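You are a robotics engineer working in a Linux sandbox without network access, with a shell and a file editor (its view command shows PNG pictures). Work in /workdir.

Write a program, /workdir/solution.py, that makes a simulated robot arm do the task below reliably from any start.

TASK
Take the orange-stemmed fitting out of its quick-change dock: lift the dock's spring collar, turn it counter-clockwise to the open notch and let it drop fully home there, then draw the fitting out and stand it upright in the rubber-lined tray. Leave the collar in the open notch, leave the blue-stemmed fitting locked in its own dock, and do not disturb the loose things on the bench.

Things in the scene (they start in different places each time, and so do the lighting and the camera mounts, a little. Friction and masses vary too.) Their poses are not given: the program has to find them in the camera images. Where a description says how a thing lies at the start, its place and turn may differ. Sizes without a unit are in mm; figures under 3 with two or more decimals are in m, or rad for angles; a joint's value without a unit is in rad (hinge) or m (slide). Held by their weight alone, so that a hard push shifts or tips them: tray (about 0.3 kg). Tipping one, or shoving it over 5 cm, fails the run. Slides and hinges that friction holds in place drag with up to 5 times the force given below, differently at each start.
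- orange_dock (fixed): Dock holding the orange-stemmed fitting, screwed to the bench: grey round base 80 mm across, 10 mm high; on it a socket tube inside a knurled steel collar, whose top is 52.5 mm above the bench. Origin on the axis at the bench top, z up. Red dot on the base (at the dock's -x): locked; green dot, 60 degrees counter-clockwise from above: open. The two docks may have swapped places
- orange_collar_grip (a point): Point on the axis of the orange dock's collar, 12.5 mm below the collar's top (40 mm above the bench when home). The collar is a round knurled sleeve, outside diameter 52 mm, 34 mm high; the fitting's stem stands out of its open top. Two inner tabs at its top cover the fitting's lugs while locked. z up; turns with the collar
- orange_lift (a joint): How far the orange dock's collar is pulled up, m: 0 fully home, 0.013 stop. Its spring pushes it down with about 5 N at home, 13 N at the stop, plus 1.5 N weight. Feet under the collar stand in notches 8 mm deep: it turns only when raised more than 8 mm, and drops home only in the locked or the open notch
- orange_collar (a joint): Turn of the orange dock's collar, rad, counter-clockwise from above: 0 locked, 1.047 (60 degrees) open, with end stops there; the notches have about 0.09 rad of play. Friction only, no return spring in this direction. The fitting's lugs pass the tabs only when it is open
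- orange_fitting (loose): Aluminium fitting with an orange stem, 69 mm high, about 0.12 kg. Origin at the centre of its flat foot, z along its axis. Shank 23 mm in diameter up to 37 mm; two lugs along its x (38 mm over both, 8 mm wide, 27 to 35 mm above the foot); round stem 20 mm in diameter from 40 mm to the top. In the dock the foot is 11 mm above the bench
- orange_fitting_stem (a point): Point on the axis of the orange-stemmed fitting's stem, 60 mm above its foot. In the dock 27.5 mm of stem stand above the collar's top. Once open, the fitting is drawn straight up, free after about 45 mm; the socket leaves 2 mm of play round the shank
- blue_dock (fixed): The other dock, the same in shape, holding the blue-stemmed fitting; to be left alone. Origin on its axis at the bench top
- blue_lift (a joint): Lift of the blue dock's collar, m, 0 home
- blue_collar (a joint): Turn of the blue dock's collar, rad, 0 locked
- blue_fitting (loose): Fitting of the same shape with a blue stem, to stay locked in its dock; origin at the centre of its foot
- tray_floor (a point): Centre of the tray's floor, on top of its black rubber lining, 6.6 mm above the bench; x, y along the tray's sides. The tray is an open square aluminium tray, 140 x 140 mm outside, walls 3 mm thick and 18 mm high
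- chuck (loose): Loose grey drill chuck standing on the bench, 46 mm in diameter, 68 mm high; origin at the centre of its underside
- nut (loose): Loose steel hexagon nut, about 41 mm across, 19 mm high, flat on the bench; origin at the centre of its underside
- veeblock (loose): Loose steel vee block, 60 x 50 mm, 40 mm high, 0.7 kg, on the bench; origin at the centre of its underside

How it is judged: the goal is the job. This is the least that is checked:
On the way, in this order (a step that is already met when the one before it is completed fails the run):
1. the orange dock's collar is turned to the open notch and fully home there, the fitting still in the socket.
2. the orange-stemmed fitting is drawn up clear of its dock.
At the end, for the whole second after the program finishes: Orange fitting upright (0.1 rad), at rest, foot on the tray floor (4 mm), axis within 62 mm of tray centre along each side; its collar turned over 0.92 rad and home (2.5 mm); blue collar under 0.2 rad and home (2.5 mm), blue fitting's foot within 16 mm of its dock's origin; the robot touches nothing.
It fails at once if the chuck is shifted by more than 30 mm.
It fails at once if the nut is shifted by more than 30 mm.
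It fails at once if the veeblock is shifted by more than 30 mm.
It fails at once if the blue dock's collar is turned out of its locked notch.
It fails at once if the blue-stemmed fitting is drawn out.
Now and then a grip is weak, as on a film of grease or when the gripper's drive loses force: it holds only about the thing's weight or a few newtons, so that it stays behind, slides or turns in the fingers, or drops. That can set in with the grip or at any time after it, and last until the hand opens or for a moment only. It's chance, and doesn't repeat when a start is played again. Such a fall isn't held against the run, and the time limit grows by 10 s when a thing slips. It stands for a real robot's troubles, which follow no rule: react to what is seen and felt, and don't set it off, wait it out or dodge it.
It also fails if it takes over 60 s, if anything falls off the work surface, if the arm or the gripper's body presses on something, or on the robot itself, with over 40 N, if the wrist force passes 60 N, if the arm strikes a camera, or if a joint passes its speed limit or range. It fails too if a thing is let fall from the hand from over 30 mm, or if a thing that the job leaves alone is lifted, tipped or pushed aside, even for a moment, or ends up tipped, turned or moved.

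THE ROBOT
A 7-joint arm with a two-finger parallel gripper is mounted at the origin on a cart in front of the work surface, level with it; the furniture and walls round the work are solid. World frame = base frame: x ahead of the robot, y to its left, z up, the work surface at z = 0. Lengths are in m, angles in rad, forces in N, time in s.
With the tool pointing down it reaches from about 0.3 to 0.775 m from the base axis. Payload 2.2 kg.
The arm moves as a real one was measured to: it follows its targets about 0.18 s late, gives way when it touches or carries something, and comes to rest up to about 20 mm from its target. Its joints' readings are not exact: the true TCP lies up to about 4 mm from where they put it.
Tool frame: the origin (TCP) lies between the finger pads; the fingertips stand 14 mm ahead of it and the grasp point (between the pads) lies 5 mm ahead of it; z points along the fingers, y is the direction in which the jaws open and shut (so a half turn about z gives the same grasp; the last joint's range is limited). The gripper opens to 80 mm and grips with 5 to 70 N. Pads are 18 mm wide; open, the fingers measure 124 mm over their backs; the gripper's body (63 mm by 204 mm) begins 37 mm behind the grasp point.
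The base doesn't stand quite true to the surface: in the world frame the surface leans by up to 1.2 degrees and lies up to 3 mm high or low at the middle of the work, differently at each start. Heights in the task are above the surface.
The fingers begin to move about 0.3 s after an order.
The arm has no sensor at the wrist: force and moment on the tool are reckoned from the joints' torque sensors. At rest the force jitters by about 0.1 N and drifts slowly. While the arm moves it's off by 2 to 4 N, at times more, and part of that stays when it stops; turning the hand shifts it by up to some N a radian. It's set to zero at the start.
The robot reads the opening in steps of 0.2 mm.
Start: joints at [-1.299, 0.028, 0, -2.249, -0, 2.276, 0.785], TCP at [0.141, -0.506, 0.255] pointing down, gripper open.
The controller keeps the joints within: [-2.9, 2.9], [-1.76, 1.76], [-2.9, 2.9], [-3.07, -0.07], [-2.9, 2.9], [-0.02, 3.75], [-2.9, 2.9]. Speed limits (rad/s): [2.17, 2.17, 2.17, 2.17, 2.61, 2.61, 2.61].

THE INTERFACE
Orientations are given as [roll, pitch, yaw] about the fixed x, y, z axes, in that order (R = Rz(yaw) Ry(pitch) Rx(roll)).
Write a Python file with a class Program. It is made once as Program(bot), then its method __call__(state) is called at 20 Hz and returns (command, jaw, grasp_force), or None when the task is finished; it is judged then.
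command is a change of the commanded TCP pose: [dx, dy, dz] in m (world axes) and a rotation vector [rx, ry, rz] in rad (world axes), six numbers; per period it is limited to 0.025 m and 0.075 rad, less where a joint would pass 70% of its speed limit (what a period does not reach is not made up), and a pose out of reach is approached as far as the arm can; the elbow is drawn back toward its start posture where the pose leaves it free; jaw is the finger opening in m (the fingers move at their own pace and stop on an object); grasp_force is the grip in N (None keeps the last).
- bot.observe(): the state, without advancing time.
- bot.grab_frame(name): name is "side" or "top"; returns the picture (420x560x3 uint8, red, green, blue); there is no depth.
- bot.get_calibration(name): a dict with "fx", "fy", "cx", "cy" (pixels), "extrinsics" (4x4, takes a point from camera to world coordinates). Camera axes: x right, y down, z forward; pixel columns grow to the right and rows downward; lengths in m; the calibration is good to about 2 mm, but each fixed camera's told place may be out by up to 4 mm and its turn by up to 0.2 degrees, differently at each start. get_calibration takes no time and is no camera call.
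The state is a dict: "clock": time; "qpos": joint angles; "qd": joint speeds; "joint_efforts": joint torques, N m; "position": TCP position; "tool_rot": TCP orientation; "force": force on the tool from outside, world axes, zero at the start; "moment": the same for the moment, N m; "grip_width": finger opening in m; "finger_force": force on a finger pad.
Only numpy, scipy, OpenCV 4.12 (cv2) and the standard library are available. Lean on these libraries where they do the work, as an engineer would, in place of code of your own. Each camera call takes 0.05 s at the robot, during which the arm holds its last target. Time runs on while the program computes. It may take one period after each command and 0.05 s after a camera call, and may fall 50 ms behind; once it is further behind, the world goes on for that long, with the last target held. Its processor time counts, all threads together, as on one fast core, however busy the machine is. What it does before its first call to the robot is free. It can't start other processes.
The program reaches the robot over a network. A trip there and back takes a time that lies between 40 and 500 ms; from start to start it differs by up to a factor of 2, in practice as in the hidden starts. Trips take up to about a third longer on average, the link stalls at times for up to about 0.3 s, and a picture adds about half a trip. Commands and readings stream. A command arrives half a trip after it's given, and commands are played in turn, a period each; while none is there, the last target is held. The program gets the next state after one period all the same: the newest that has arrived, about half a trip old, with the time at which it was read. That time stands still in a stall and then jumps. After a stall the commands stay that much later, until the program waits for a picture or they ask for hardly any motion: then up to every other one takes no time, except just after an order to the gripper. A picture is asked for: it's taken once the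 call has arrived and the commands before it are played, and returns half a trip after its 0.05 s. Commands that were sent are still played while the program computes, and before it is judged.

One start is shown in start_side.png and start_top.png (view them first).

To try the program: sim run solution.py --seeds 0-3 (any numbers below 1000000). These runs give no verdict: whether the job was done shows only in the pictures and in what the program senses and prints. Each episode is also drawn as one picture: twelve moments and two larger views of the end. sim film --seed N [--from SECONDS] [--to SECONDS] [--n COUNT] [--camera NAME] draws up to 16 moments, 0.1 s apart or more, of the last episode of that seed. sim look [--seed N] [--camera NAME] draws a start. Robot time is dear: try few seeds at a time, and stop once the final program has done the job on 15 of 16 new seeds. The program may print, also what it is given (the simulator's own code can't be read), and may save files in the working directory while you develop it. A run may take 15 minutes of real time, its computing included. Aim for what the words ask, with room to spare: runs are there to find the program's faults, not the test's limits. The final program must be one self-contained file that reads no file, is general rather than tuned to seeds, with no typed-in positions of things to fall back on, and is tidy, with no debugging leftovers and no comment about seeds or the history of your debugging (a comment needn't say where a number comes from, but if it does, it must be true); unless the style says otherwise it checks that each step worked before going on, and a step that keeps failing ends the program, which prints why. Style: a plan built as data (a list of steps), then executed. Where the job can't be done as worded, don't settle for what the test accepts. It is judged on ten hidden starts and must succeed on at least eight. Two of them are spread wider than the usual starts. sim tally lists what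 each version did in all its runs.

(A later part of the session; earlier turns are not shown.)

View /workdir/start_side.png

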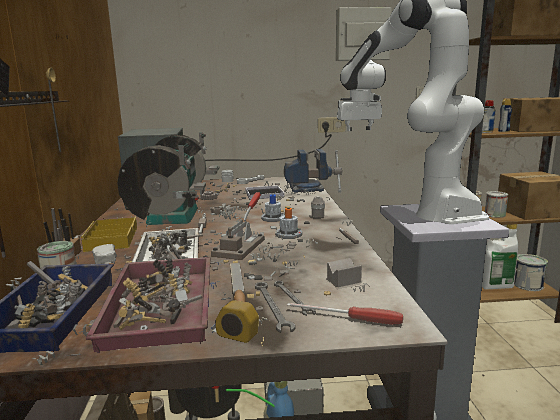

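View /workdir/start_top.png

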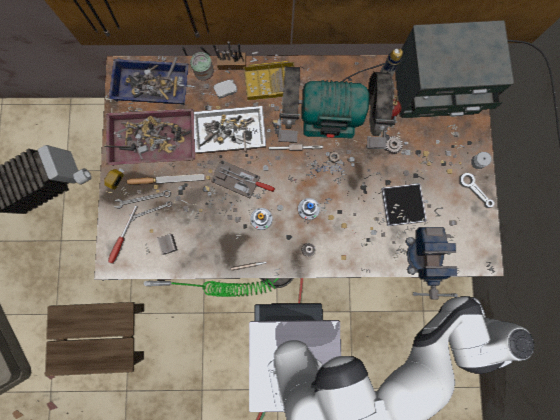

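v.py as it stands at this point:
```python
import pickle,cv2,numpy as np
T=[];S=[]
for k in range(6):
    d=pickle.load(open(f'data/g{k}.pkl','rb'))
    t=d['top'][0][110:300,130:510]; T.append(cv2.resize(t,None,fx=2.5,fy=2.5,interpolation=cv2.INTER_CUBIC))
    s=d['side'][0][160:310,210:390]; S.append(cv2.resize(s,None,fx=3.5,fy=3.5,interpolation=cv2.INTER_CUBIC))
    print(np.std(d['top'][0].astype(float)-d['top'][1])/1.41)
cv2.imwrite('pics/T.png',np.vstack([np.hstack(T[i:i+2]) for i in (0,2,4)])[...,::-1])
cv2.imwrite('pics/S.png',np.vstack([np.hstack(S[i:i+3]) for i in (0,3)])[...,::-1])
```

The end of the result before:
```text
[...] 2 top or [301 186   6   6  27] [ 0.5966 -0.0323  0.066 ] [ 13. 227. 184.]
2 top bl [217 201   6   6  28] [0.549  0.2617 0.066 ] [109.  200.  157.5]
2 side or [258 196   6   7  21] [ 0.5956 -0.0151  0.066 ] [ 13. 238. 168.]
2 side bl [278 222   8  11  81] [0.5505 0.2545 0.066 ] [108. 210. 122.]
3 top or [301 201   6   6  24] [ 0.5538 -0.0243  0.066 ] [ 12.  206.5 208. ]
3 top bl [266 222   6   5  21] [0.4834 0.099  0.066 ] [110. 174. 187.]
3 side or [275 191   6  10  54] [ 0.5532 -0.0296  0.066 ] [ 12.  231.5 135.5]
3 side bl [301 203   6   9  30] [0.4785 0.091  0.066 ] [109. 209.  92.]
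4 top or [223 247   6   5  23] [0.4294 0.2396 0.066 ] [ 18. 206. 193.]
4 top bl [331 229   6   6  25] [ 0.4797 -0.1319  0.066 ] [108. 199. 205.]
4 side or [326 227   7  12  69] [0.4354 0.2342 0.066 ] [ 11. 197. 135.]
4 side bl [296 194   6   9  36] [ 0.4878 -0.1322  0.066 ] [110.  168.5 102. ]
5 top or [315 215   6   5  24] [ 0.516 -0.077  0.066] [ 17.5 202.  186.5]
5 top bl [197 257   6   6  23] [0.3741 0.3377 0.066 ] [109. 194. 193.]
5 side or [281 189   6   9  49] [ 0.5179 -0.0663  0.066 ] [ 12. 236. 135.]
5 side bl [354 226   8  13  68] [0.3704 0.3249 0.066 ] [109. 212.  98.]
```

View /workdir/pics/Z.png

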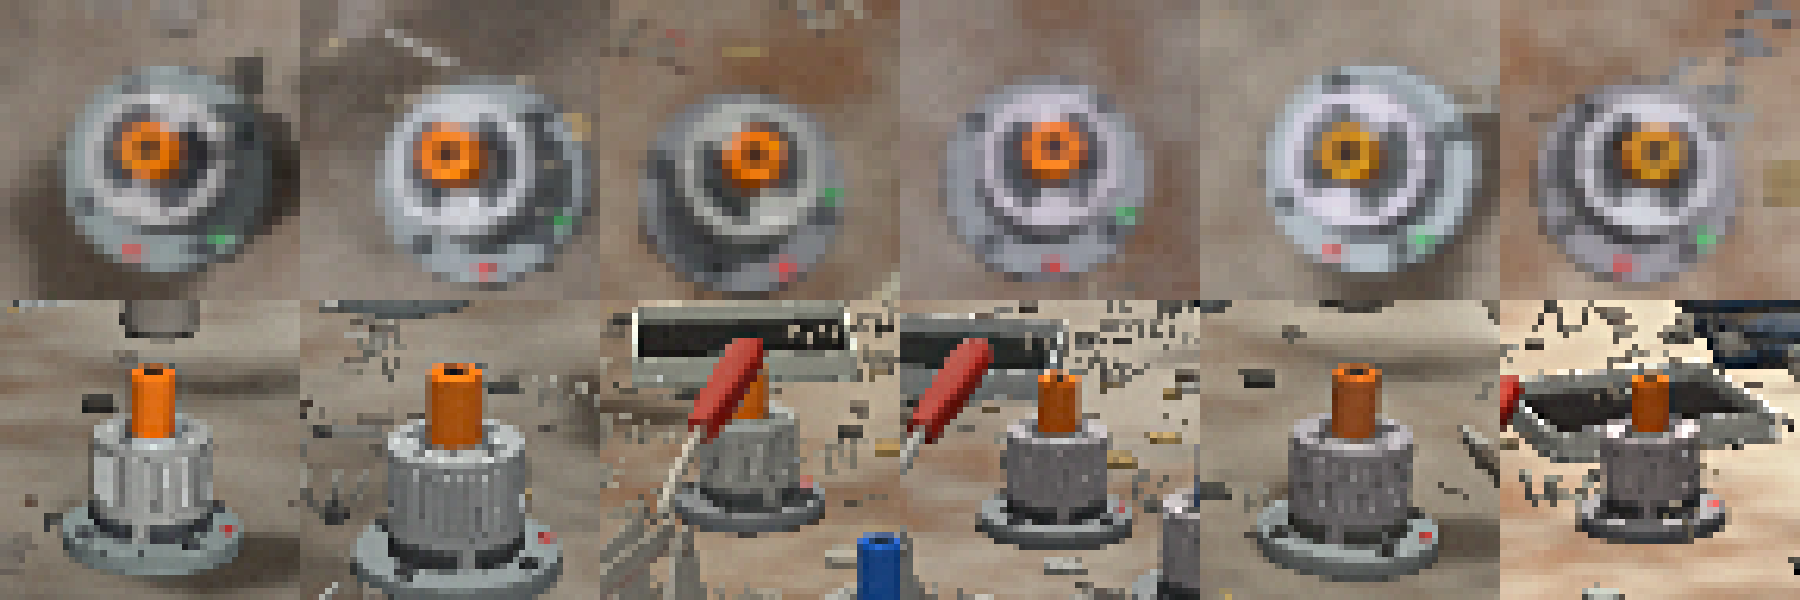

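```bash
cd /workdir; cat > id1.py <<'E'
import numpy as np, cv2, pickle
from scipy.spatial.transform import Rotation as Rot
def down(y): return Rot.from_euler('xyz',[np.pi,0,y])
class Program:
    def __init__(s, bot):
        s.bot=bot; s.st=bot.observe(); s.p=np.array([0.141,-0.506,0.255]); s.R=down(-1.299)
        s.pc=s.p.copy(); s.Rc=s.R; s.jaw=.08; s.f=30; s.log=[]; s.g=s.run(); s.tag=''
    def mv(s,p,yaw,T,w=1.0):
        p0=s.p.copy();R0=s.R; r=(down(yaw)*R0.inv()).as_rotvec(); n=int(T*20)
        for i in range(1,n+1):
            u=i/n; u=u*u*(3-2*u); s.p=p0+u*(np.array(p)-p0); s.R=Rot.from_rotvec(u*r)*R0; yield
        for i in range(int(w*20)): yield
    def run(s):
        yield from s.mv([.45,.2,.22],0,2.5,1.5)
        yield from s.mv([.45,.2,.15],0,1,1.5)
        for d in ([.03,0,0],[0,.03,0],[0,0,.03]):
            d=np.array(d); b=s.p.copy()
            yield from s.mv(b+d,0,2,.6)
            yield from s.mv(b-d,0,3,.6)
            yield from s.mv(b,0,.3,1)
        yield from s.mv(b,1.05,1.5,1)
        yield from s.mv(b,-.5,1.5,1)
        s.jaw=.03
        yield from s.mv(b,-.5,1,1)
        s.jaw=.0
        yield from s.mv(b,-.5,1,1)
        s.jaw=.08
        yield from s.mv(b,-.5,1,1)
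        # dither
        for i in range(60):
            s.p=b+.008*(1-i/60)*np.sin(i*2*np.pi/8)*np.ones(3); yield
        yield from s.mv(b,-.5,.1,1)
    def __call__(s,st):
        s.st=st
        try: next(s.g)
        except StopIteration:
            pickle.dump(s.log,open('/workdir/data/id1.pkl','wb')); return None
        c=np.r_[s.p-s.pc,(s.R*s.Rc.inv()).as_rotvec()]; s.pc=s.p.copy(); s.Rc=s.R
        s.log.append((st,s.p.copy(),s.R.as_quat(),s.jaw))
        return c,s.jaw,s.f
E
sim run id1.py --seeds 0
cat > plot.py <<'E'
import numpy as np, cv2
def plot(panels,t,fn,W=1800,H=170,marks=()):
    out=[]; cols=[(0,0,220),(0,150,0),(220,0,0),(0,0,0),(200,0,200),(0,160,200),(120,120,120)]
    for name,Y in panels:
        Y=np.asarray(Y,float); Y=Y[:,None] if Y.ndim==1 else Y
        im=np.full((H,W,3),255,np.uint8); lo,hi=np.nanmin(Y),np.nanmax(Y); hi+=1e-9
        X=lambda x:60+(x-t[0])/(t[-1]-t[0])*(W-70); V=lambda y:H-8-(y-lo)/(hi-lo)*(H-16)
        stp=10**np.floor(np.log10((hi-lo)/2.5)); stp*= 1 if (hi-lo)/stp<8 else 2 if (hi-lo)/stp<16 else 5
        for y in np.arange(np.ceil(lo/stp)*stp,hi,stp):
            cv2.line(im,(60,int(V(y))),(W,int(V(y))),(220,220,220)); cv2.putText(im,f'{y:.4g}' if abs(y)>1e-9 else '0',(2,int(V(y))+4),0,.4,(0,0,0))
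        for x in range(int(t[0])+1,int(t[-1])+1):
            cv2.line(im,(int(X(x)),0),(int(X(x)),H),(230,230,230)); cv2.putText(im,str(x),(int(X(x)),H-2),0,.35,(0,0,0))
        for k,(x,l) in enumerate(marks):
            cv2.line(im,(int(X(x)),0),(int(X(x)),H),(180,180,255))
            if not out: cv2.putText(im,l,(int(X(x)),28+12*(k%4)),0,.4,(0,0,120))
        for j in range(Y.shape[1]): cv2.polylines(im,[np.c_[X(t),V(Y[:,j])].astype(np.int32)],False,cols[j],1,cv2.LINE_AA)
        cv2.putText(im,name,(65,14),0,.5,(0,0,0)); im[-1]=0; out.append(im)
    cv2.imwrite(fn,np.vstack(out))
E
cat > p1.py <<'E'
import pickle,numpy as np
from plot import plot
from scipy.spatial.transform import Rotation as Rot
L=pickle.load(open('data/id1.pkl','rb')); g=lambda k:np.array([l[0][k] for l in L])
t=np.arange(len(L))*.05; P=g('position'); C=np.array([l[1] for l in L])
er=(Rot.from_euler('xyz',g('tool_rot'))*Rot.from_quat([l[2] for l in L]).inv()).as_rotvec()
b=np.array([.45,.2,.15])
plot([('pos',np.clip(np.c_[P-b,C-b]*1e3,-40,40)),('err',np.clip((P-C)*1e3,-25,25)),('rot err',np.clip(er,-.1,.1)),('F',g('force')),('M',g('moment')),('w',np.c_[g('grip_width'),[l[3] for l in L]]),('clock',g('clock')-t)],t,'pics/p.png',H=200)
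E
python3 p1.py
```

View /workdir/pics/p.png

```text
seed 0: ran (45.44 s)
  peaks (forces smoothed over 0.04 s; joint_speed as a share of its limit): {'wrist_N': 1.39, 'joint_speed': 0.56}
seed 0 drawn, picture: /workdir/pics/film_7_0.png
1 run
```

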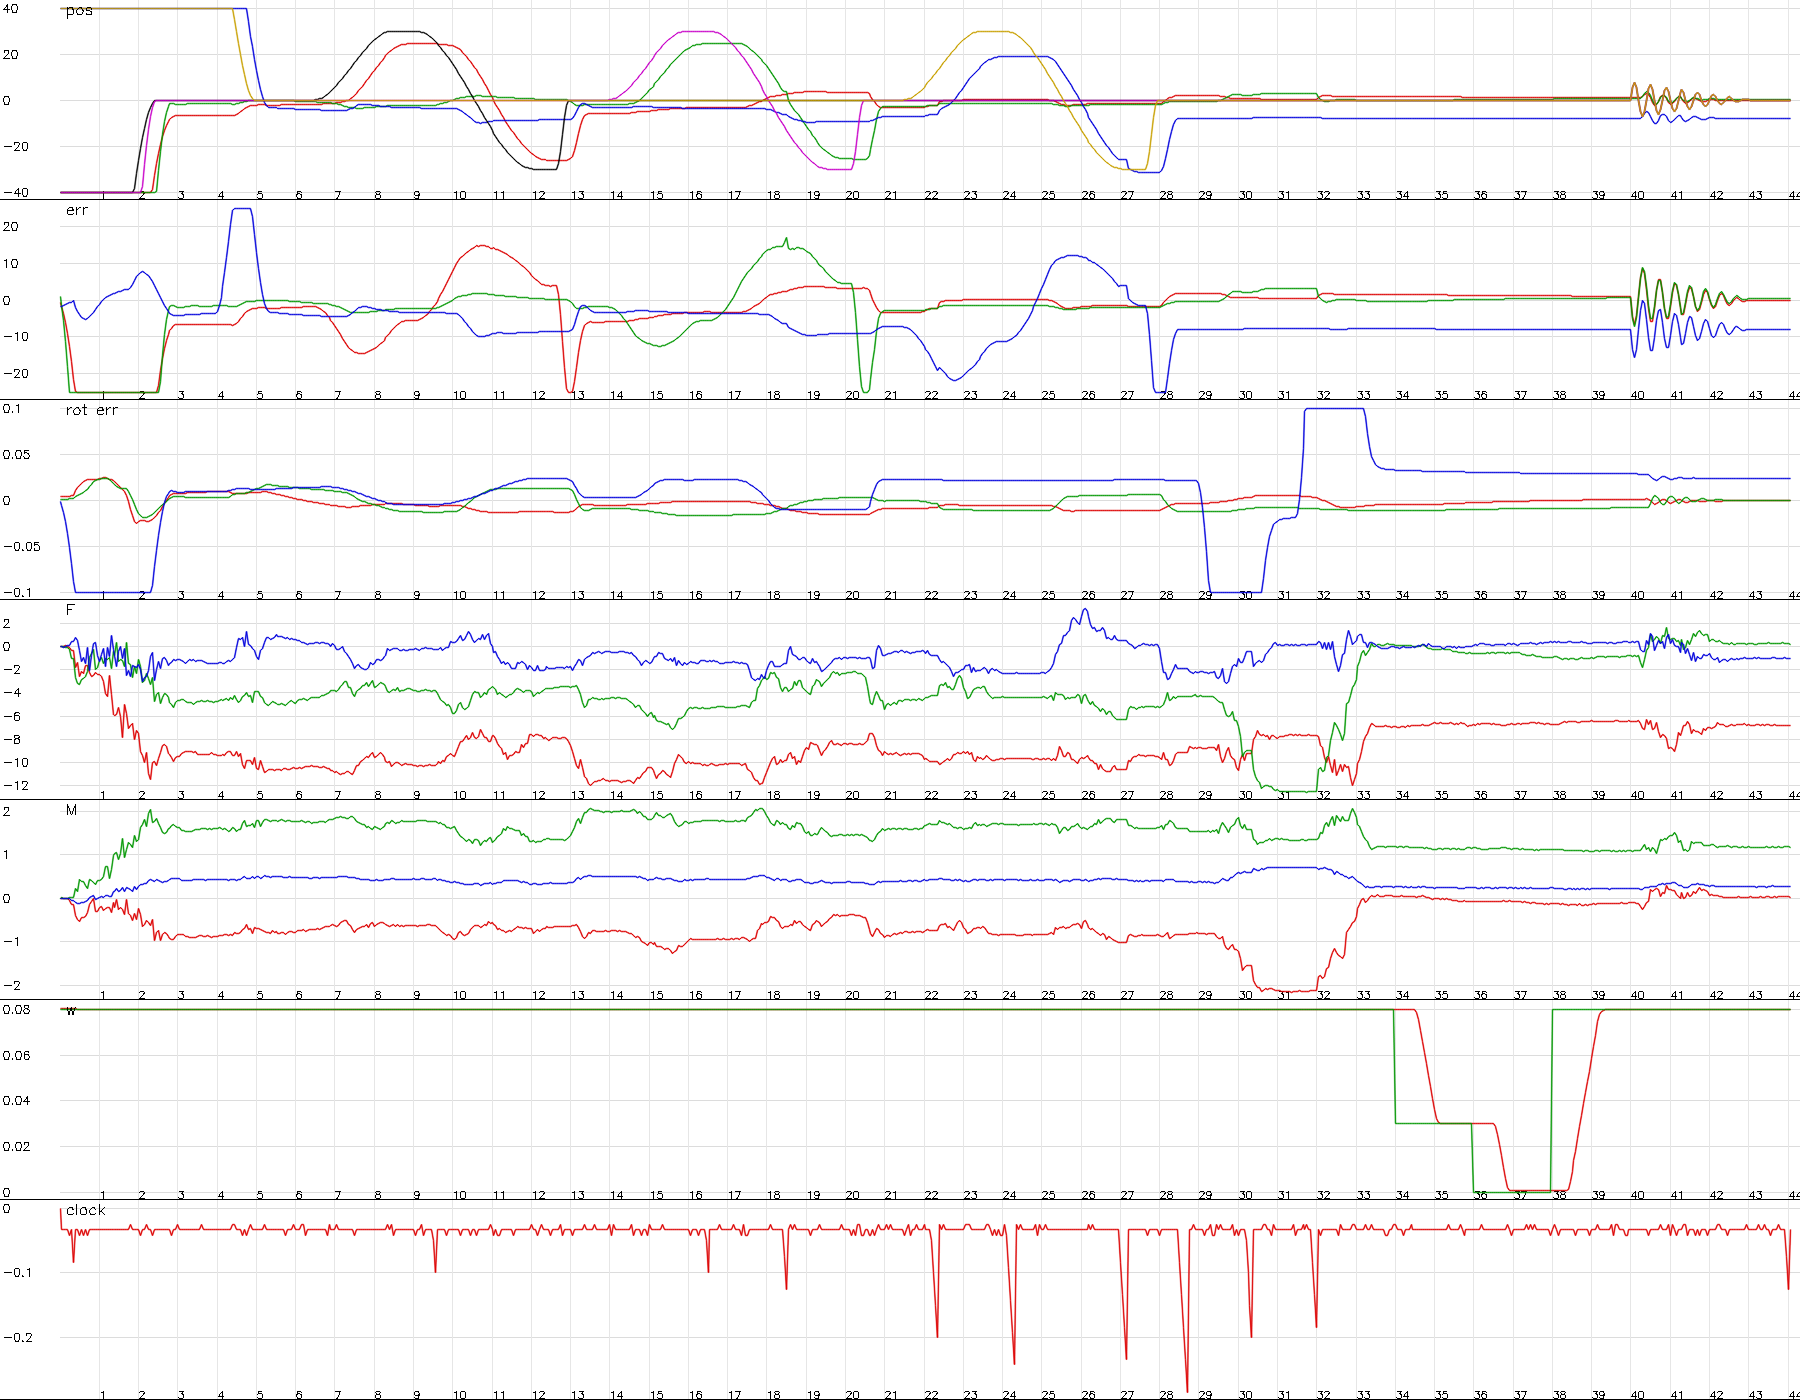

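```bash
cd /workdir; cat > tri.py <<'E'
import pickle,cv2,numpy as np
def ray(c,u,v):
    E=c['extrinsics']; d=E[:3,:3]@np.array([(u-c['cx'])/c['fx'],(v-c['cy'])/c['fy'],1]); return E[:3,3],d/np.linalg.norm(d)
def tri(rs):
    A=sum(np.eye(3)-np.outer(d,d) for o,d in rs); return np.linalg.solve(A,sum((np.eye(3)-np.outer(d,d))@o for o,d in rs))
d=pickle.load(open('data/g3.pkl','rb'))
print('handle tip',tri([ray(d['top_cal'],277,189),ray(d['side_cal'],265,188)]))
print('vise top',tri([ray(d['top_cal'],435,243),ray(d['side_cal'],313,148)]))
E
python3 tri.py; for s in $(seq 10 29); do sim look --seed $s --camera top; done | awk '{print $2}' > looks.txt; python3 - <<'E'
import cv2,numpy as np
I=[cv2.imread(f.strip())[130:290,130:480] for f in open('/workdir/looks.txt')]
I=[cv2.resize(i,None,fx=1.4,fy=1.4,interpolation=cv2.INTER_CUBIC) for i in I]
cv2.imwrite('/workdir/pics/L.png',np.vstack([np.hstack(I[i:i+4]) for i in range(0,20,4)]))
E
```

View /workdir/pics/L.png

```text
handle tip [0.59536243 0.06839623 0.11850928]
vise top [ 0.397139   -0.4429907   0.15382627]
```

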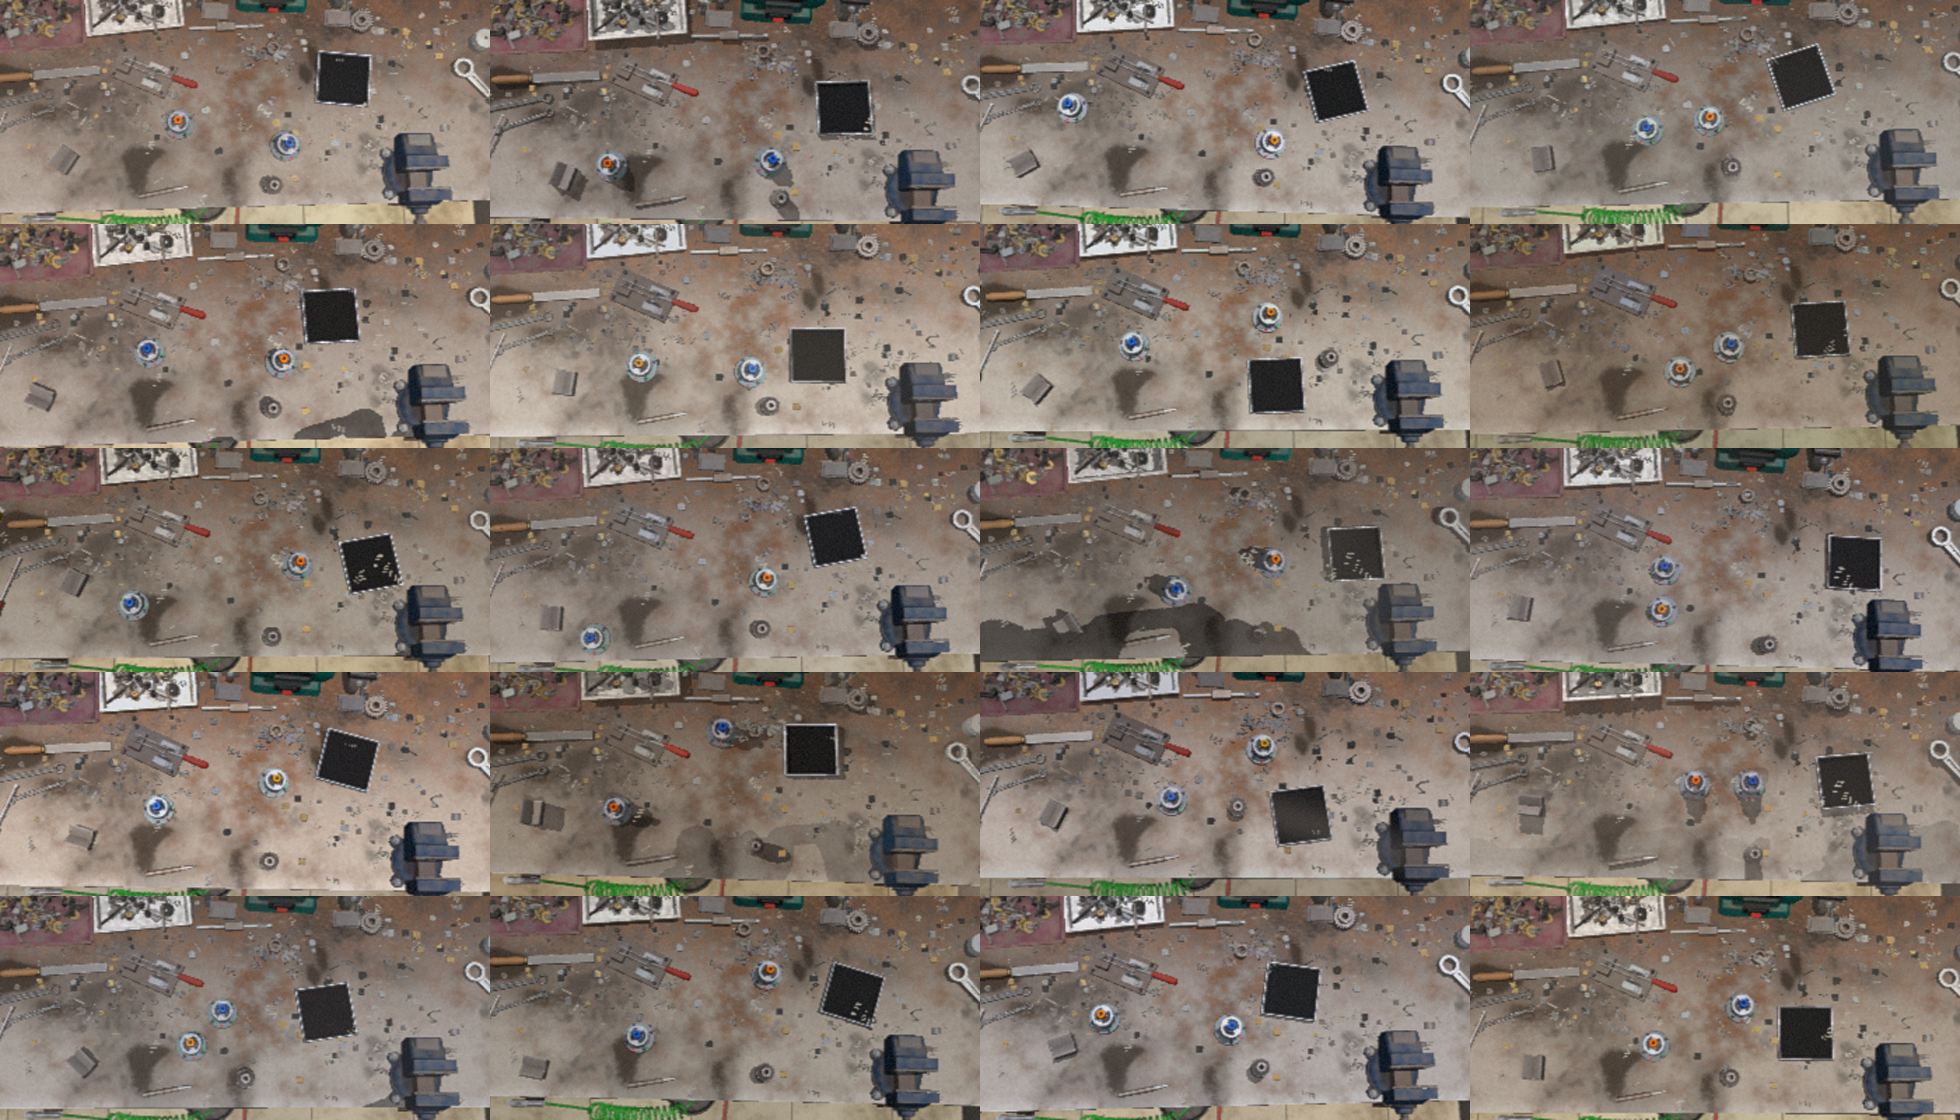

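```bash
cd /workdir; cat > part_a.py <<'E'
"""Unlock the orange dock, draw its fitting and stand the fitting in the tray.

The cameras give the places of things to a few millimetres; the dock's exact height and
axis are then found by touch. The job is the list PLAN at the end of the file: each step
checks its own result and names the step to go back to when it fails.
Lengths are in m, angles in rad, forces in N, times in s.
"""
from collections import Counter, deque, namedtuple

import cv2
import numpy as np
from scipy.spatial.transform import Rotation

cv2.setNumThreads(1)

PERIOD = 0.05
UP = np.array([0.0, 0.0, 1.0])

# Dock, fitting and tray (heights above the bench or above the fitting's foot).
COLLAR_TOP = 0.0525
COLLAR_DIAMETER = 0.052
COLLAR_TURN = 1.047
NOTCH_DEPTH = 0.008
COLLAR_STROKE = 0.013
FOOT_IN_DOCK = 0.011
FITTING_HEIGHT = 0.069
STEM_DIAMETER = 0.020
STEM_LENGTH = 0.029
STEM_MIDDLE = FITTING_HEIGHT - STEM_LENGTH / 2
TRAY_SIDE = 0.140
TRAY_RIM = 0.018
TRAY_FLOOR = 0.0066

# Gripper and arm.
FINGERTIP = 0.014
BODY_HALF = np.array([0.0315, 0.102])
JAW_OPEN = 0.080
REACH = (0.28, 0.80)


class StepFailed(Exception):
    """A step's check failed; `resume` overrides the step that the plan goes back to."""

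    def __init__(self, why, resume=None):
        super().__init__(why)
        self.resume = resume


def require(condition, why, resume=None):
    if not condition:
        raise StepFailed(why, resume)


def heading(angle):
    return np.array([np.cos(angle), np.sin(angle), 0.0])


# ---------------------------------------------------------------------------- vision

Blob = namedtuple("Blob", "pixel area pixels")
ORANGE = ((7, 165, 90), (26, 255, 255))
BLUE = ((100, 70, 25), (125, 255, 255))
RED = ((0, 140, 70), (5, 255, 255)), ((172, 140, 70), (180, 255, 255))


class View:
    """One picture with its camera's calibration."""

    def __init__(self, image, calibration):
        self.image = image
        self.hsv = cv2.cvtColor(image, cv2.COLOR_RGB2HSV)
        self.K = np.array([[calibration["fx"], 0, calibration["cx"]],
                           [0, calibration["fy"], calibration["cy"]], [0, 0, 1.0]])
        pose = np.asarray(calibration["extrinsics"], float)
        self.R, self.origin = pose[:3, :3], pose[:3, 3]

    def project(self, points):
        image_points = (np.asarray(points) - self.origin) @ self.R @ self.K.T
        return image_points[..., :2] / image_points[..., 2:]

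    def ray(self, pixels):
        pixels = np.asarray(pixels, float)
        ones = np.ones(pixels.shape[:-1] + (1,))
        rays = np.concatenate([pixels, ones], -1) @ np.linalg.inv(self.K).T @ self.R.T
        return rays / np.linalg.norm(rays, axis=-1, keepdims=True)

    def at_height(self, pixels, z):
        rays = self.ray(pixels)
        return self.origin + rays * (z - self.origin[2]) / rays[..., 2:]

    def pixel_size(self, point):
        return (point - self.origin) @ self.R[:, 2] / self.K[0, 0]

    def sample(self, image, points):
        """Values of `image` at a two-dimensional grid of world points."""
        return cv2.remap(image, self.project(points).astype(np.float32), None,
                         cv2.INTER_LINEAR, borderMode=cv2.BORDER_REPLICATE)

    def log_grey(self):
        return np.log(cv2.cvtColor(self.image, cv2.COLOR_RGB2GRAY).astype(np.float32) + 15)

    def blobs(self, *ranges):
        """Connected patches within the HSV ranges, with their holes filled."""
        mask = np.max([cv2.inRange(self.hsv, *limits) for limits in ranges], axis=0)
        outlines, _ = cv2.findContours(mask, cv2.RETR_EXTERNAL, cv2.CHAIN_APPROX_SIMPLE)
        found = []
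        for outline in outlines:
            x, y, w, h = cv2.boundingRect(outline)
            patch = cv2.drawContours(np.zeros((h, w), np.uint8), [outline], 0, 1, -1, offset=(-x, -y))
            pixels = np.argwhere(patch)[:, ::-1] + (x, y)
            if len(pixels) >= 8:
                found.append(Blob(pixels.mean(0), len(pixels), pixels))
        return found


def within_reach(points):
    radius = np.hypot(points[..., 0], points[..., 1])
    return (radius > REACH[0]) & (radius < REACH[1]) & (points[..., 0] > 0.2)


def grid(centre, angle, along, across):
    """World points on a level grid about `centre`, indexed [along, across]."""
    return (centre + along[:, None, None] * heading(angle)
            + across[None, :, None] * heading(angle + np.pi / 2))


def stem_candidates(top, z):
    """Orange patches of a stem's size within reach, the most vivid first."""
    found = []
    for blob in top.blobs(ORANGE):
        point = top.at_height(blob.pixel, z)
        size = np.sqrt(blob.area) * top.pixel_size(point)
        if within_reach(point) and 0.6 * STEM_DIAMETER < size < 1.6 * STEM_DIAMETER:
            saturation = top.hsv[blob.pixels[:, 1], blob.pixels[:, 0], 1]
            found.append((np.sum(saturation.astype(float) - ORANGE[0][1]), blob))
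    return [blob for _, blob in sorted(found, key=lambda item: -item[0])]


def match_in_side(side, point, tolerance):
    """The orange patch in the side view that lies nearest to where `point` should appear."""
    miss = lambda blob: np.linalg.norm(blob.pixel - side.project(point)) * side.pixel_size(point)
    blob = min(side.blobs(ORANGE), key=miss, default=None)
    return blob if blob is not None and miss(blob) < tolerance else None


def triangulate(sightings, z=None):
    """Least-squares meeting point of (view, pixel) rays and, if given, the plane at height z."""
    rows = [np.eye(3) - np.outer(view.ray(pixel), view.ray(pixel)) for view, pixel in sightings]
    targets = [row @ view.origin for row, (view, _) in zip(rows, sightings)]
    if z is not None:
        rows.append(UP[None])
        targets.append([z])
    return np.linalg.lstsq(np.vstack(rows), np.concatenate(targets), rcond=None)[0]


def find_dock(top, side):
    """Centre of the orange dock's collar top, from the stem that stands out of it."""
    exposed = FOOT_IN_DOCK + FITTING_HEIGHT - COLLAR_TOP
    z = COLLAR_TOP + exposed / 2
    blobs = stem_candidates(top, z)
    require(blobs, "no orange stem in the top view")
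    sightings = [(top, blobs[0].pixel)]
    point = top.at_height(blobs[0].pixel, z)
    blob = match_in_side(side, point, 0.02)
    if blob is not None and blob.area * side.pixel_size(point) ** 2 > 0.8 * STEM_DIAMETER * exposed:
        sightings.append((side, blob.pixel))    # only when the stem is not partly hidden
    return triangulate(sightings, z) - UP * exposed / 2


def find_tray(top):
    """Centre of the tray's floor: an evenly dark square with a bright rim on all four sides."""
    cell = 0.003
    log_grey = top.log_grey()
    steps = np.arange(-0.75, 0.75, cell)
    middle = np.array([np.mean(REACH), 0.0, TRAY_RIM])
    inner = int(0.86 * TRAY_SIDE / cell) | 1
    to_rim = round((TRAY_SIDE - 0.002) / 2 / cell)
    best, centre = 0.0, None
    for angle in np.radians(np.arange(0, 90, 6)):
        points = grid(middle, angle, steps, steps)
        plan = top.sample(log_grey, points)
        floor = cv2.blur(plan, (inner, inner))
        spread = np.sqrt(np.maximum(cv2.blur(plan * plan, (inner, inner)) - floor * floor, 0))
        rims = [np.roll(strip, shift, axis)
                for axis, strip in enumerate((cv2.blur(plan, (inner, 1)), cv2.blur(plan, (1, inner))))
                for shift in (to_rim, -to_rim)]
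        score = (np.min(rims, axis=0) - floor - 0.5 * spread) * within_reach(points)
        index = np.unravel_index(np.argmax(score), score.shape)
        if score[index] > best:
            best, centre = score[index], points[index]
    require(best > 0.15, "no tray in the top view")
    return np.array([centre[0], centre[1], TRAY_FLOOR])


def find_tall_things(top):
    """Plan positions of the painted things (clamp handle, vice) that stand as high as the hand."""
    smallest = 1.3 * STEM_DIAMETER
    points = [np.full((1, 3), 10.0)]
    for blob in top.blobs(BLUE) + top.blobs(*RED):
        patch = top.at_height(blob.pixels, 0.11)
        if np.sqrt(blob.area) * top.pixel_size(patch[0]) > smallest:
            points.append(patch[::2])
    return np.vstack(points)
E
cat > tv.py <<'E'
import pickle,glob,time
exec(open('part_a.py').read())
D=[pickle.load(open(f'data/g{k}.pkl','rb')) for k in range(6)]
V=[(View(d['top'][0],d['top_cal']),View(d['side'][0],d['side_cal'])) for d in D]
V+=[(View(cv2.imread(f.strip())[...,::-1].copy(),D[0]['top_cal']),View(D[0]['side'][0]*0,D[0]['side_cal'])) for f in open('looks.txt')]
out=[]
import sys
for k,(t,s) in enumerate(V):
    t0=time.process_time(); d=find_dock(t,s); tr=find_tray(t); o=find_tall_things(t); dt=time.process_time()-t0
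    c=stem_candidates(t,.066)
    print(k,d.round(4),tr.round(3),len(o),[(b.area,int(np.sum(t.hsv[b.pixels[:,1],b.pixels[:,0],1]-165.))) for b in c],round(dt,2))
    im=t.image.copy()
    for p in t.project(o[1:]): im[int(round(p[1])),int(round(p[0]))]=(255,0,255)
    cv2.circle(im,t.project(d).round().astype(int),14,(0,255,0)); cv2.circle(im,t.project(tr).round().astype(int),18,(0,255,0))
    out.append(im[110:300,110:490])
out+=[out[0]*0]*4
cv2.imwrite('pics/L.png',np.vstack([np.hstack(out[i:i+5]) for i in range(0,30,5)])[...,::-1])
E
python3 tv.py
```

View /workdir/pics/L.png

```text
0 [0.4538 0.2109 0.0499] [ 0.415 -0.247  0.007] 509 [(28, 1326)] 0.55
1 [0.5276 0.371  0.0537] [ 0.51  -0.23   0.007] 627 [(31, 1333)] 0.56
2 [ 0.5961 -0.0317  0.0525] [ 0.588 -0.354  0.007] 549 [(30, 1656)] 0.56
3 [ 0.5536 -0.0245  0.0531] [ 0.61  -0.339  0.007] 618 [(28, 818)] 0.53
4 [0.4332 0.2387 0.0535] [ 0.492 -0.286  0.007] 690 [(27, 766)] 0.56
5 [ 0.5167 -0.0771  0.051 ] [ 0.505 -0.283  0.007] 744 [(28, 702)] 0.55
6 [0.5203 0.1412 0.0525] [ 0.624 -0.292  0.007] 393 [(28, 901)] 0.52
7 [0.4162 0.2939 0.0525] [ 0.546 -0.312  0.007] 575 [(30, 1643)] 0.47
8 [ 0.4589 -0.1471  0.0525] [ 0.587 -0.321  0.007] 661 [(27, 709)] 0.51
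9 [ 0.5231 -0.0136  0.0525] [ 0.63  -0.258  0.007] 312 [(26, 519)] 0.5
10 [ 0.4745 -0.1239  0.0525] [ 0.588 -0.255  0.007] 548 [(31, 1370)] 0.5
11 [0.4729 0.2146 0.0525] [ 0.489 -0.243  0.007] 242 [(23, -51)] 0.5
12 [ 0.5917 -0.1458  0.0525] [ 0.411 -0.156  0.007] 735 [(25, 980)] 0.49
13 [0.4543 0.0623 0.0525] [ 0.552 -0.303  0.007] 256 [(27, 485)] 0.47
14 [ 0.5268 -0.1668  0.0525] [ 0.523 -0.355  0.007] 509 [(28, 1514)] 0.46
15 [ 0.4866 -0.1062  0.0525] [ 0.595 -0.296  0.007] 460 [(29, 952)] 0.45
16 [ 0.5328 -0.1547  0.0525] [ 0.549 -0.372  0.007] 441 [(28, 1152)] 0.48
17 [0.4151 0.108  0.0525] [ 0.526 -0.394  0.007] 409 [(26, 360)] 0.48
18 [ 0.5461 -0.1088  0.0525] [ 0.6   -0.3    0.007] 682 [(26, 816)] 0.48
19 [0.4861 0.2785 0.0525] [ 0.628 -0.229  0.007] 492 [(30, 1734)] 0.48
20 [ 0.6357 -0.1327  0.0525] [ 0.458 -0.22   0.007] 462 [(26, 706)] 0.48
21 [0.5461 0.0197 0.0525] [ 0.542 -0.368  0.007] 286 [(27, 978)] 0.48
22 [0.4512 0.1106 0.0525] [ 0.526 -0.24   0.007] 476 [(27, 335)] 0.5
23 [ 0.6309 -0.1207  0.0525] [ 0.569 -0.338  0.007] 617 [(27, 1306)] 0.48
24 [0.5287 0.2844 0.0525] [ 0.582 -0.205  0.007] 670 [(29, 986)] 0.52
25 [0.4513 0.1285 0.0525] [ 0.471 -0.261  0.007] 519 [(28, 1369)] 0.52
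```

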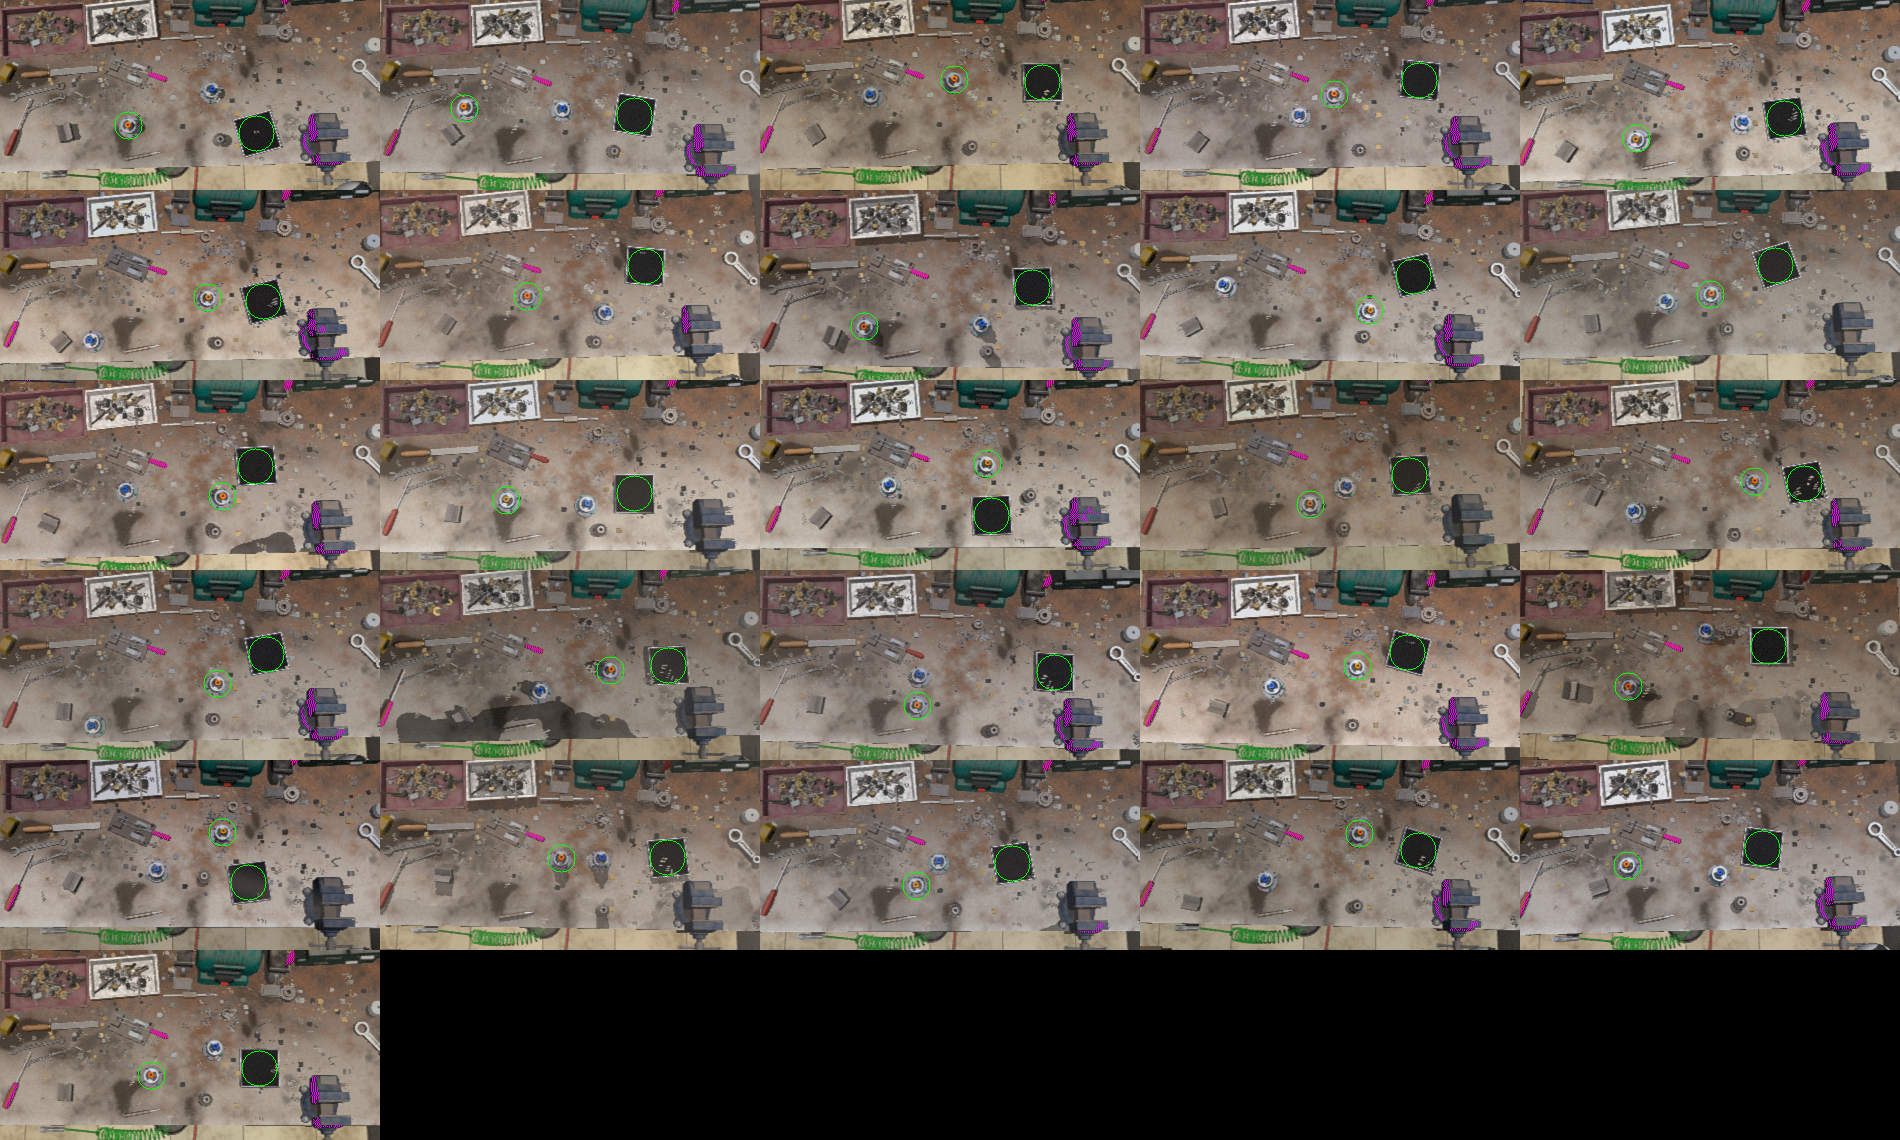

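```bash
cd /workdir; cat > tv2.py <<'E'
import pickle
exec(open('part_a.py').read())
D=[pickle.load(open(f'data/g{k}.pkl','rb')) for k in range(6)]
V=[View(d['top'][0],d['top_cal']) for d in D]+[View(cv2.imread(f.strip())[...,::-1].copy(),D[0]['top_cal']) for f in open('looks.txt')]
for k,t in enumerate(V):
    ch=(t.image.max(2)-t.image.min(2)); H=t.hsv[...,0].astype(int)
    b=stem_candidates(t,.066)[0]; u,v=b.pixel.round().astype(int)
    P=t.at_height(np.stack(np.meshgrid(np.arange(560),np.arange(420)),-1),.06); R=within_reach(P)
    o=cv2.blur((ch*((H>=7)&(H<=26))).astype(np.float32),(5,5))*R
    s=o[v-2:v+3,u-2:u+3].max(); o[v-8:v+9,u-8:u+9]=0; j=np.unravel_index(o.argmax(),o.shape)
    red=((H<=5)|(H>=172)); r=cv2.blur((ch*red).astype(np.float32),(3,3))[170:200,255:290].max()
    bl=(H>=95)&(H<=125); w=np.s_[225:280,405:455]
    print(k,'stem',int(s),np.percentile(ch[b.pixels[:,1],b.pixels[:,0]],[25,50,75]),np.median(H[b.pixels[:,1],b.pixels[:,0]]),'other',int(o.max()),j,'red',int(r),'vise',[int(((ch>c)&bl)[w].sum()) for c in (10,15,20)],'bench blue',[int(((ch>c)&bl)[170:270,150:380].sum()) for c in (10,15,20)])
E
python3 tv2.py
```

```text
0 stem 151 [129.   162.5  190.75] 14.0 other 74 (np.int64(216), np.int64(333)) red 108 vise [854, 641, 426] bench blue [110, 46, 41]
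1 stem 172 [127. 173. 205.] 13.0 other 71 (np.int64(223), np.int64(337)) red 100 vise [730, 570, 392] bench blue [212, 54, 44]
2 stem 168 [124.   155.5  204.75] 13.0 other 73 (np.int64(214), np.int64(331)) red 103 vise [650, 403, 156] bench blue [49, 45, 41]
3 stem 149 [122.75 153.5  187.25] 12.0 other 76 (np.int64(217), np.int64(335)) red 95 vise [938, 661, 409] bench blue [210, 49, 40]
4 stem 130 [115. 151. 162.] 18.0 other 61 (np.int64(191), np.int64(304)) red 94 vise [981, 789, 560] bench blue [475, 202, 50]
5 stem 129 [104.5  143.5  158.75] 17.0 other 64 (np.int64(187), np.int64(307)) red 92 vise [1040, 775, 522] bench blue [238, 101, 44]
6 stem 157 [135.  170.5 191. ] 12.0 other 68 (np.int64(217), np.int64(327)) red 98 vise [750, 515, 251] bench blue [79, 47, 41]
7 stem 152 [ 97.  152.  187.5] 13.0 other 70 (np.int64(226), np.int64(335)) red 106 vise [703, 543, 401] bench blue [291, 150, 55]
8 stem 132 [104.  150.  164.5] 17.0 other 54 (np.int64(262), np.int64(341)) red 97 vise [861, 658, 433] bench blue [327, 98, 42]
9 stem 140 [122.25 160.   181.75] 13.0 other 65 (np.int64(214), np.int64(336)) red 86 vise [670, 337, 125] bench blue [243, 62, 41]
10 stem 170 [139.5 186.  204. ] 14.0 other 81 (np.int64(231), np.int64(348)) red 106 vise [727, 488, 260] bench blue [87, 50, 45]
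11 stem 114 [ 96.5 129.  142. ] 18.0 other 57 (np.int64(185), np.int64(309)) red 86 vise [553, 326, 130] bench blue [196, 95, 44]
12 stem 135 [122. 145. 163.] 16.0 other 56 (np.int64(184), np.int64(309)) red 96 vise [1017, 798, 522] bench blue [193, 50, 41]
13 stem 115 [102. 128. 143.] 14.0 other 52 (np.int64(181), np.int64(308)) red 86 vise [242, 76, 13] bench blue [116, 65, 36]
14 stem 165 [135.25 173.5  198.5 ] 13.0 other 74 (np.int64(259), np.int64(348)) red 96 vise [717, 492, 255] bench blue [105, 43, 41]
15 stem 141 [107. 155. 167.] 14.0 other 57 (np.int64(259), np.int64(344)) red 91 vise [976, 692, 411] bench blue [160, 68, 41]
16 stem 142 [117.5  147.5  179.25] 13.0 other 57 (np.int64(258), np.int64(342)) red 93 vise [410, 225, 101] bench blue [156, 47, 43]
17 stem 122 [123.5  141.   147.75] 15.0 other 57 (np.int64(226), np.int64(329)) red 81 vise [731, 573, 362] bench blue [259, 70, 38]
18 stem 132 [119.25 144.5  164.75] 20.0 other 63 (np.int64(191), np.int64(309)) red 98 vise [809, 646, 432] bench blue [435, 123, 47]
19 stem 144 [103.75 149.5  170.5 ] 12.0 other 71 (np.int64(259), np.int64(338)) red 104 vise [568, 411, 271] bench blue [23, 16, 15]
20 stem 109 [ 97.5 112.  145.5] 21.0 other 54 (np.int64(183), np.int64(311)) red 85 vise [603, 335, 137] bench blue [183, 42, 35]
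21 stem 147 [114. 160. 188.] 12.0 other 67 (np.int64(227), np.int64(342)) red 96 vise [492, 253, 102] bench blue [50, 44, 40]
22 stem 126 [101.  134.  155.5] 16.0 other 58 (np.int64(221), np.int64(332)) red 89 vise [809, 529, 309] bench blue [516, 239, 50]
23 stem 139 [105.  148.  169.5] 14.0 other 56 (np.int64(217), np.int64(328)) red 91 vise [921, 646, 399] bench blue [124, 42, 38]
24 stem 144 [112. 149. 182.] 14.0 other 63 (np.int64(219), np.int64(328)) red 97 vise [1050, 794, 564] bench blue [440, 250, 114]
25 stem 151 [130.25 171.5  193.75] 13.0 other 67 (np.int64(233), np.int64(347)) red 105 vise [608, 427, 208] bench blue [65, 49, 44]
```

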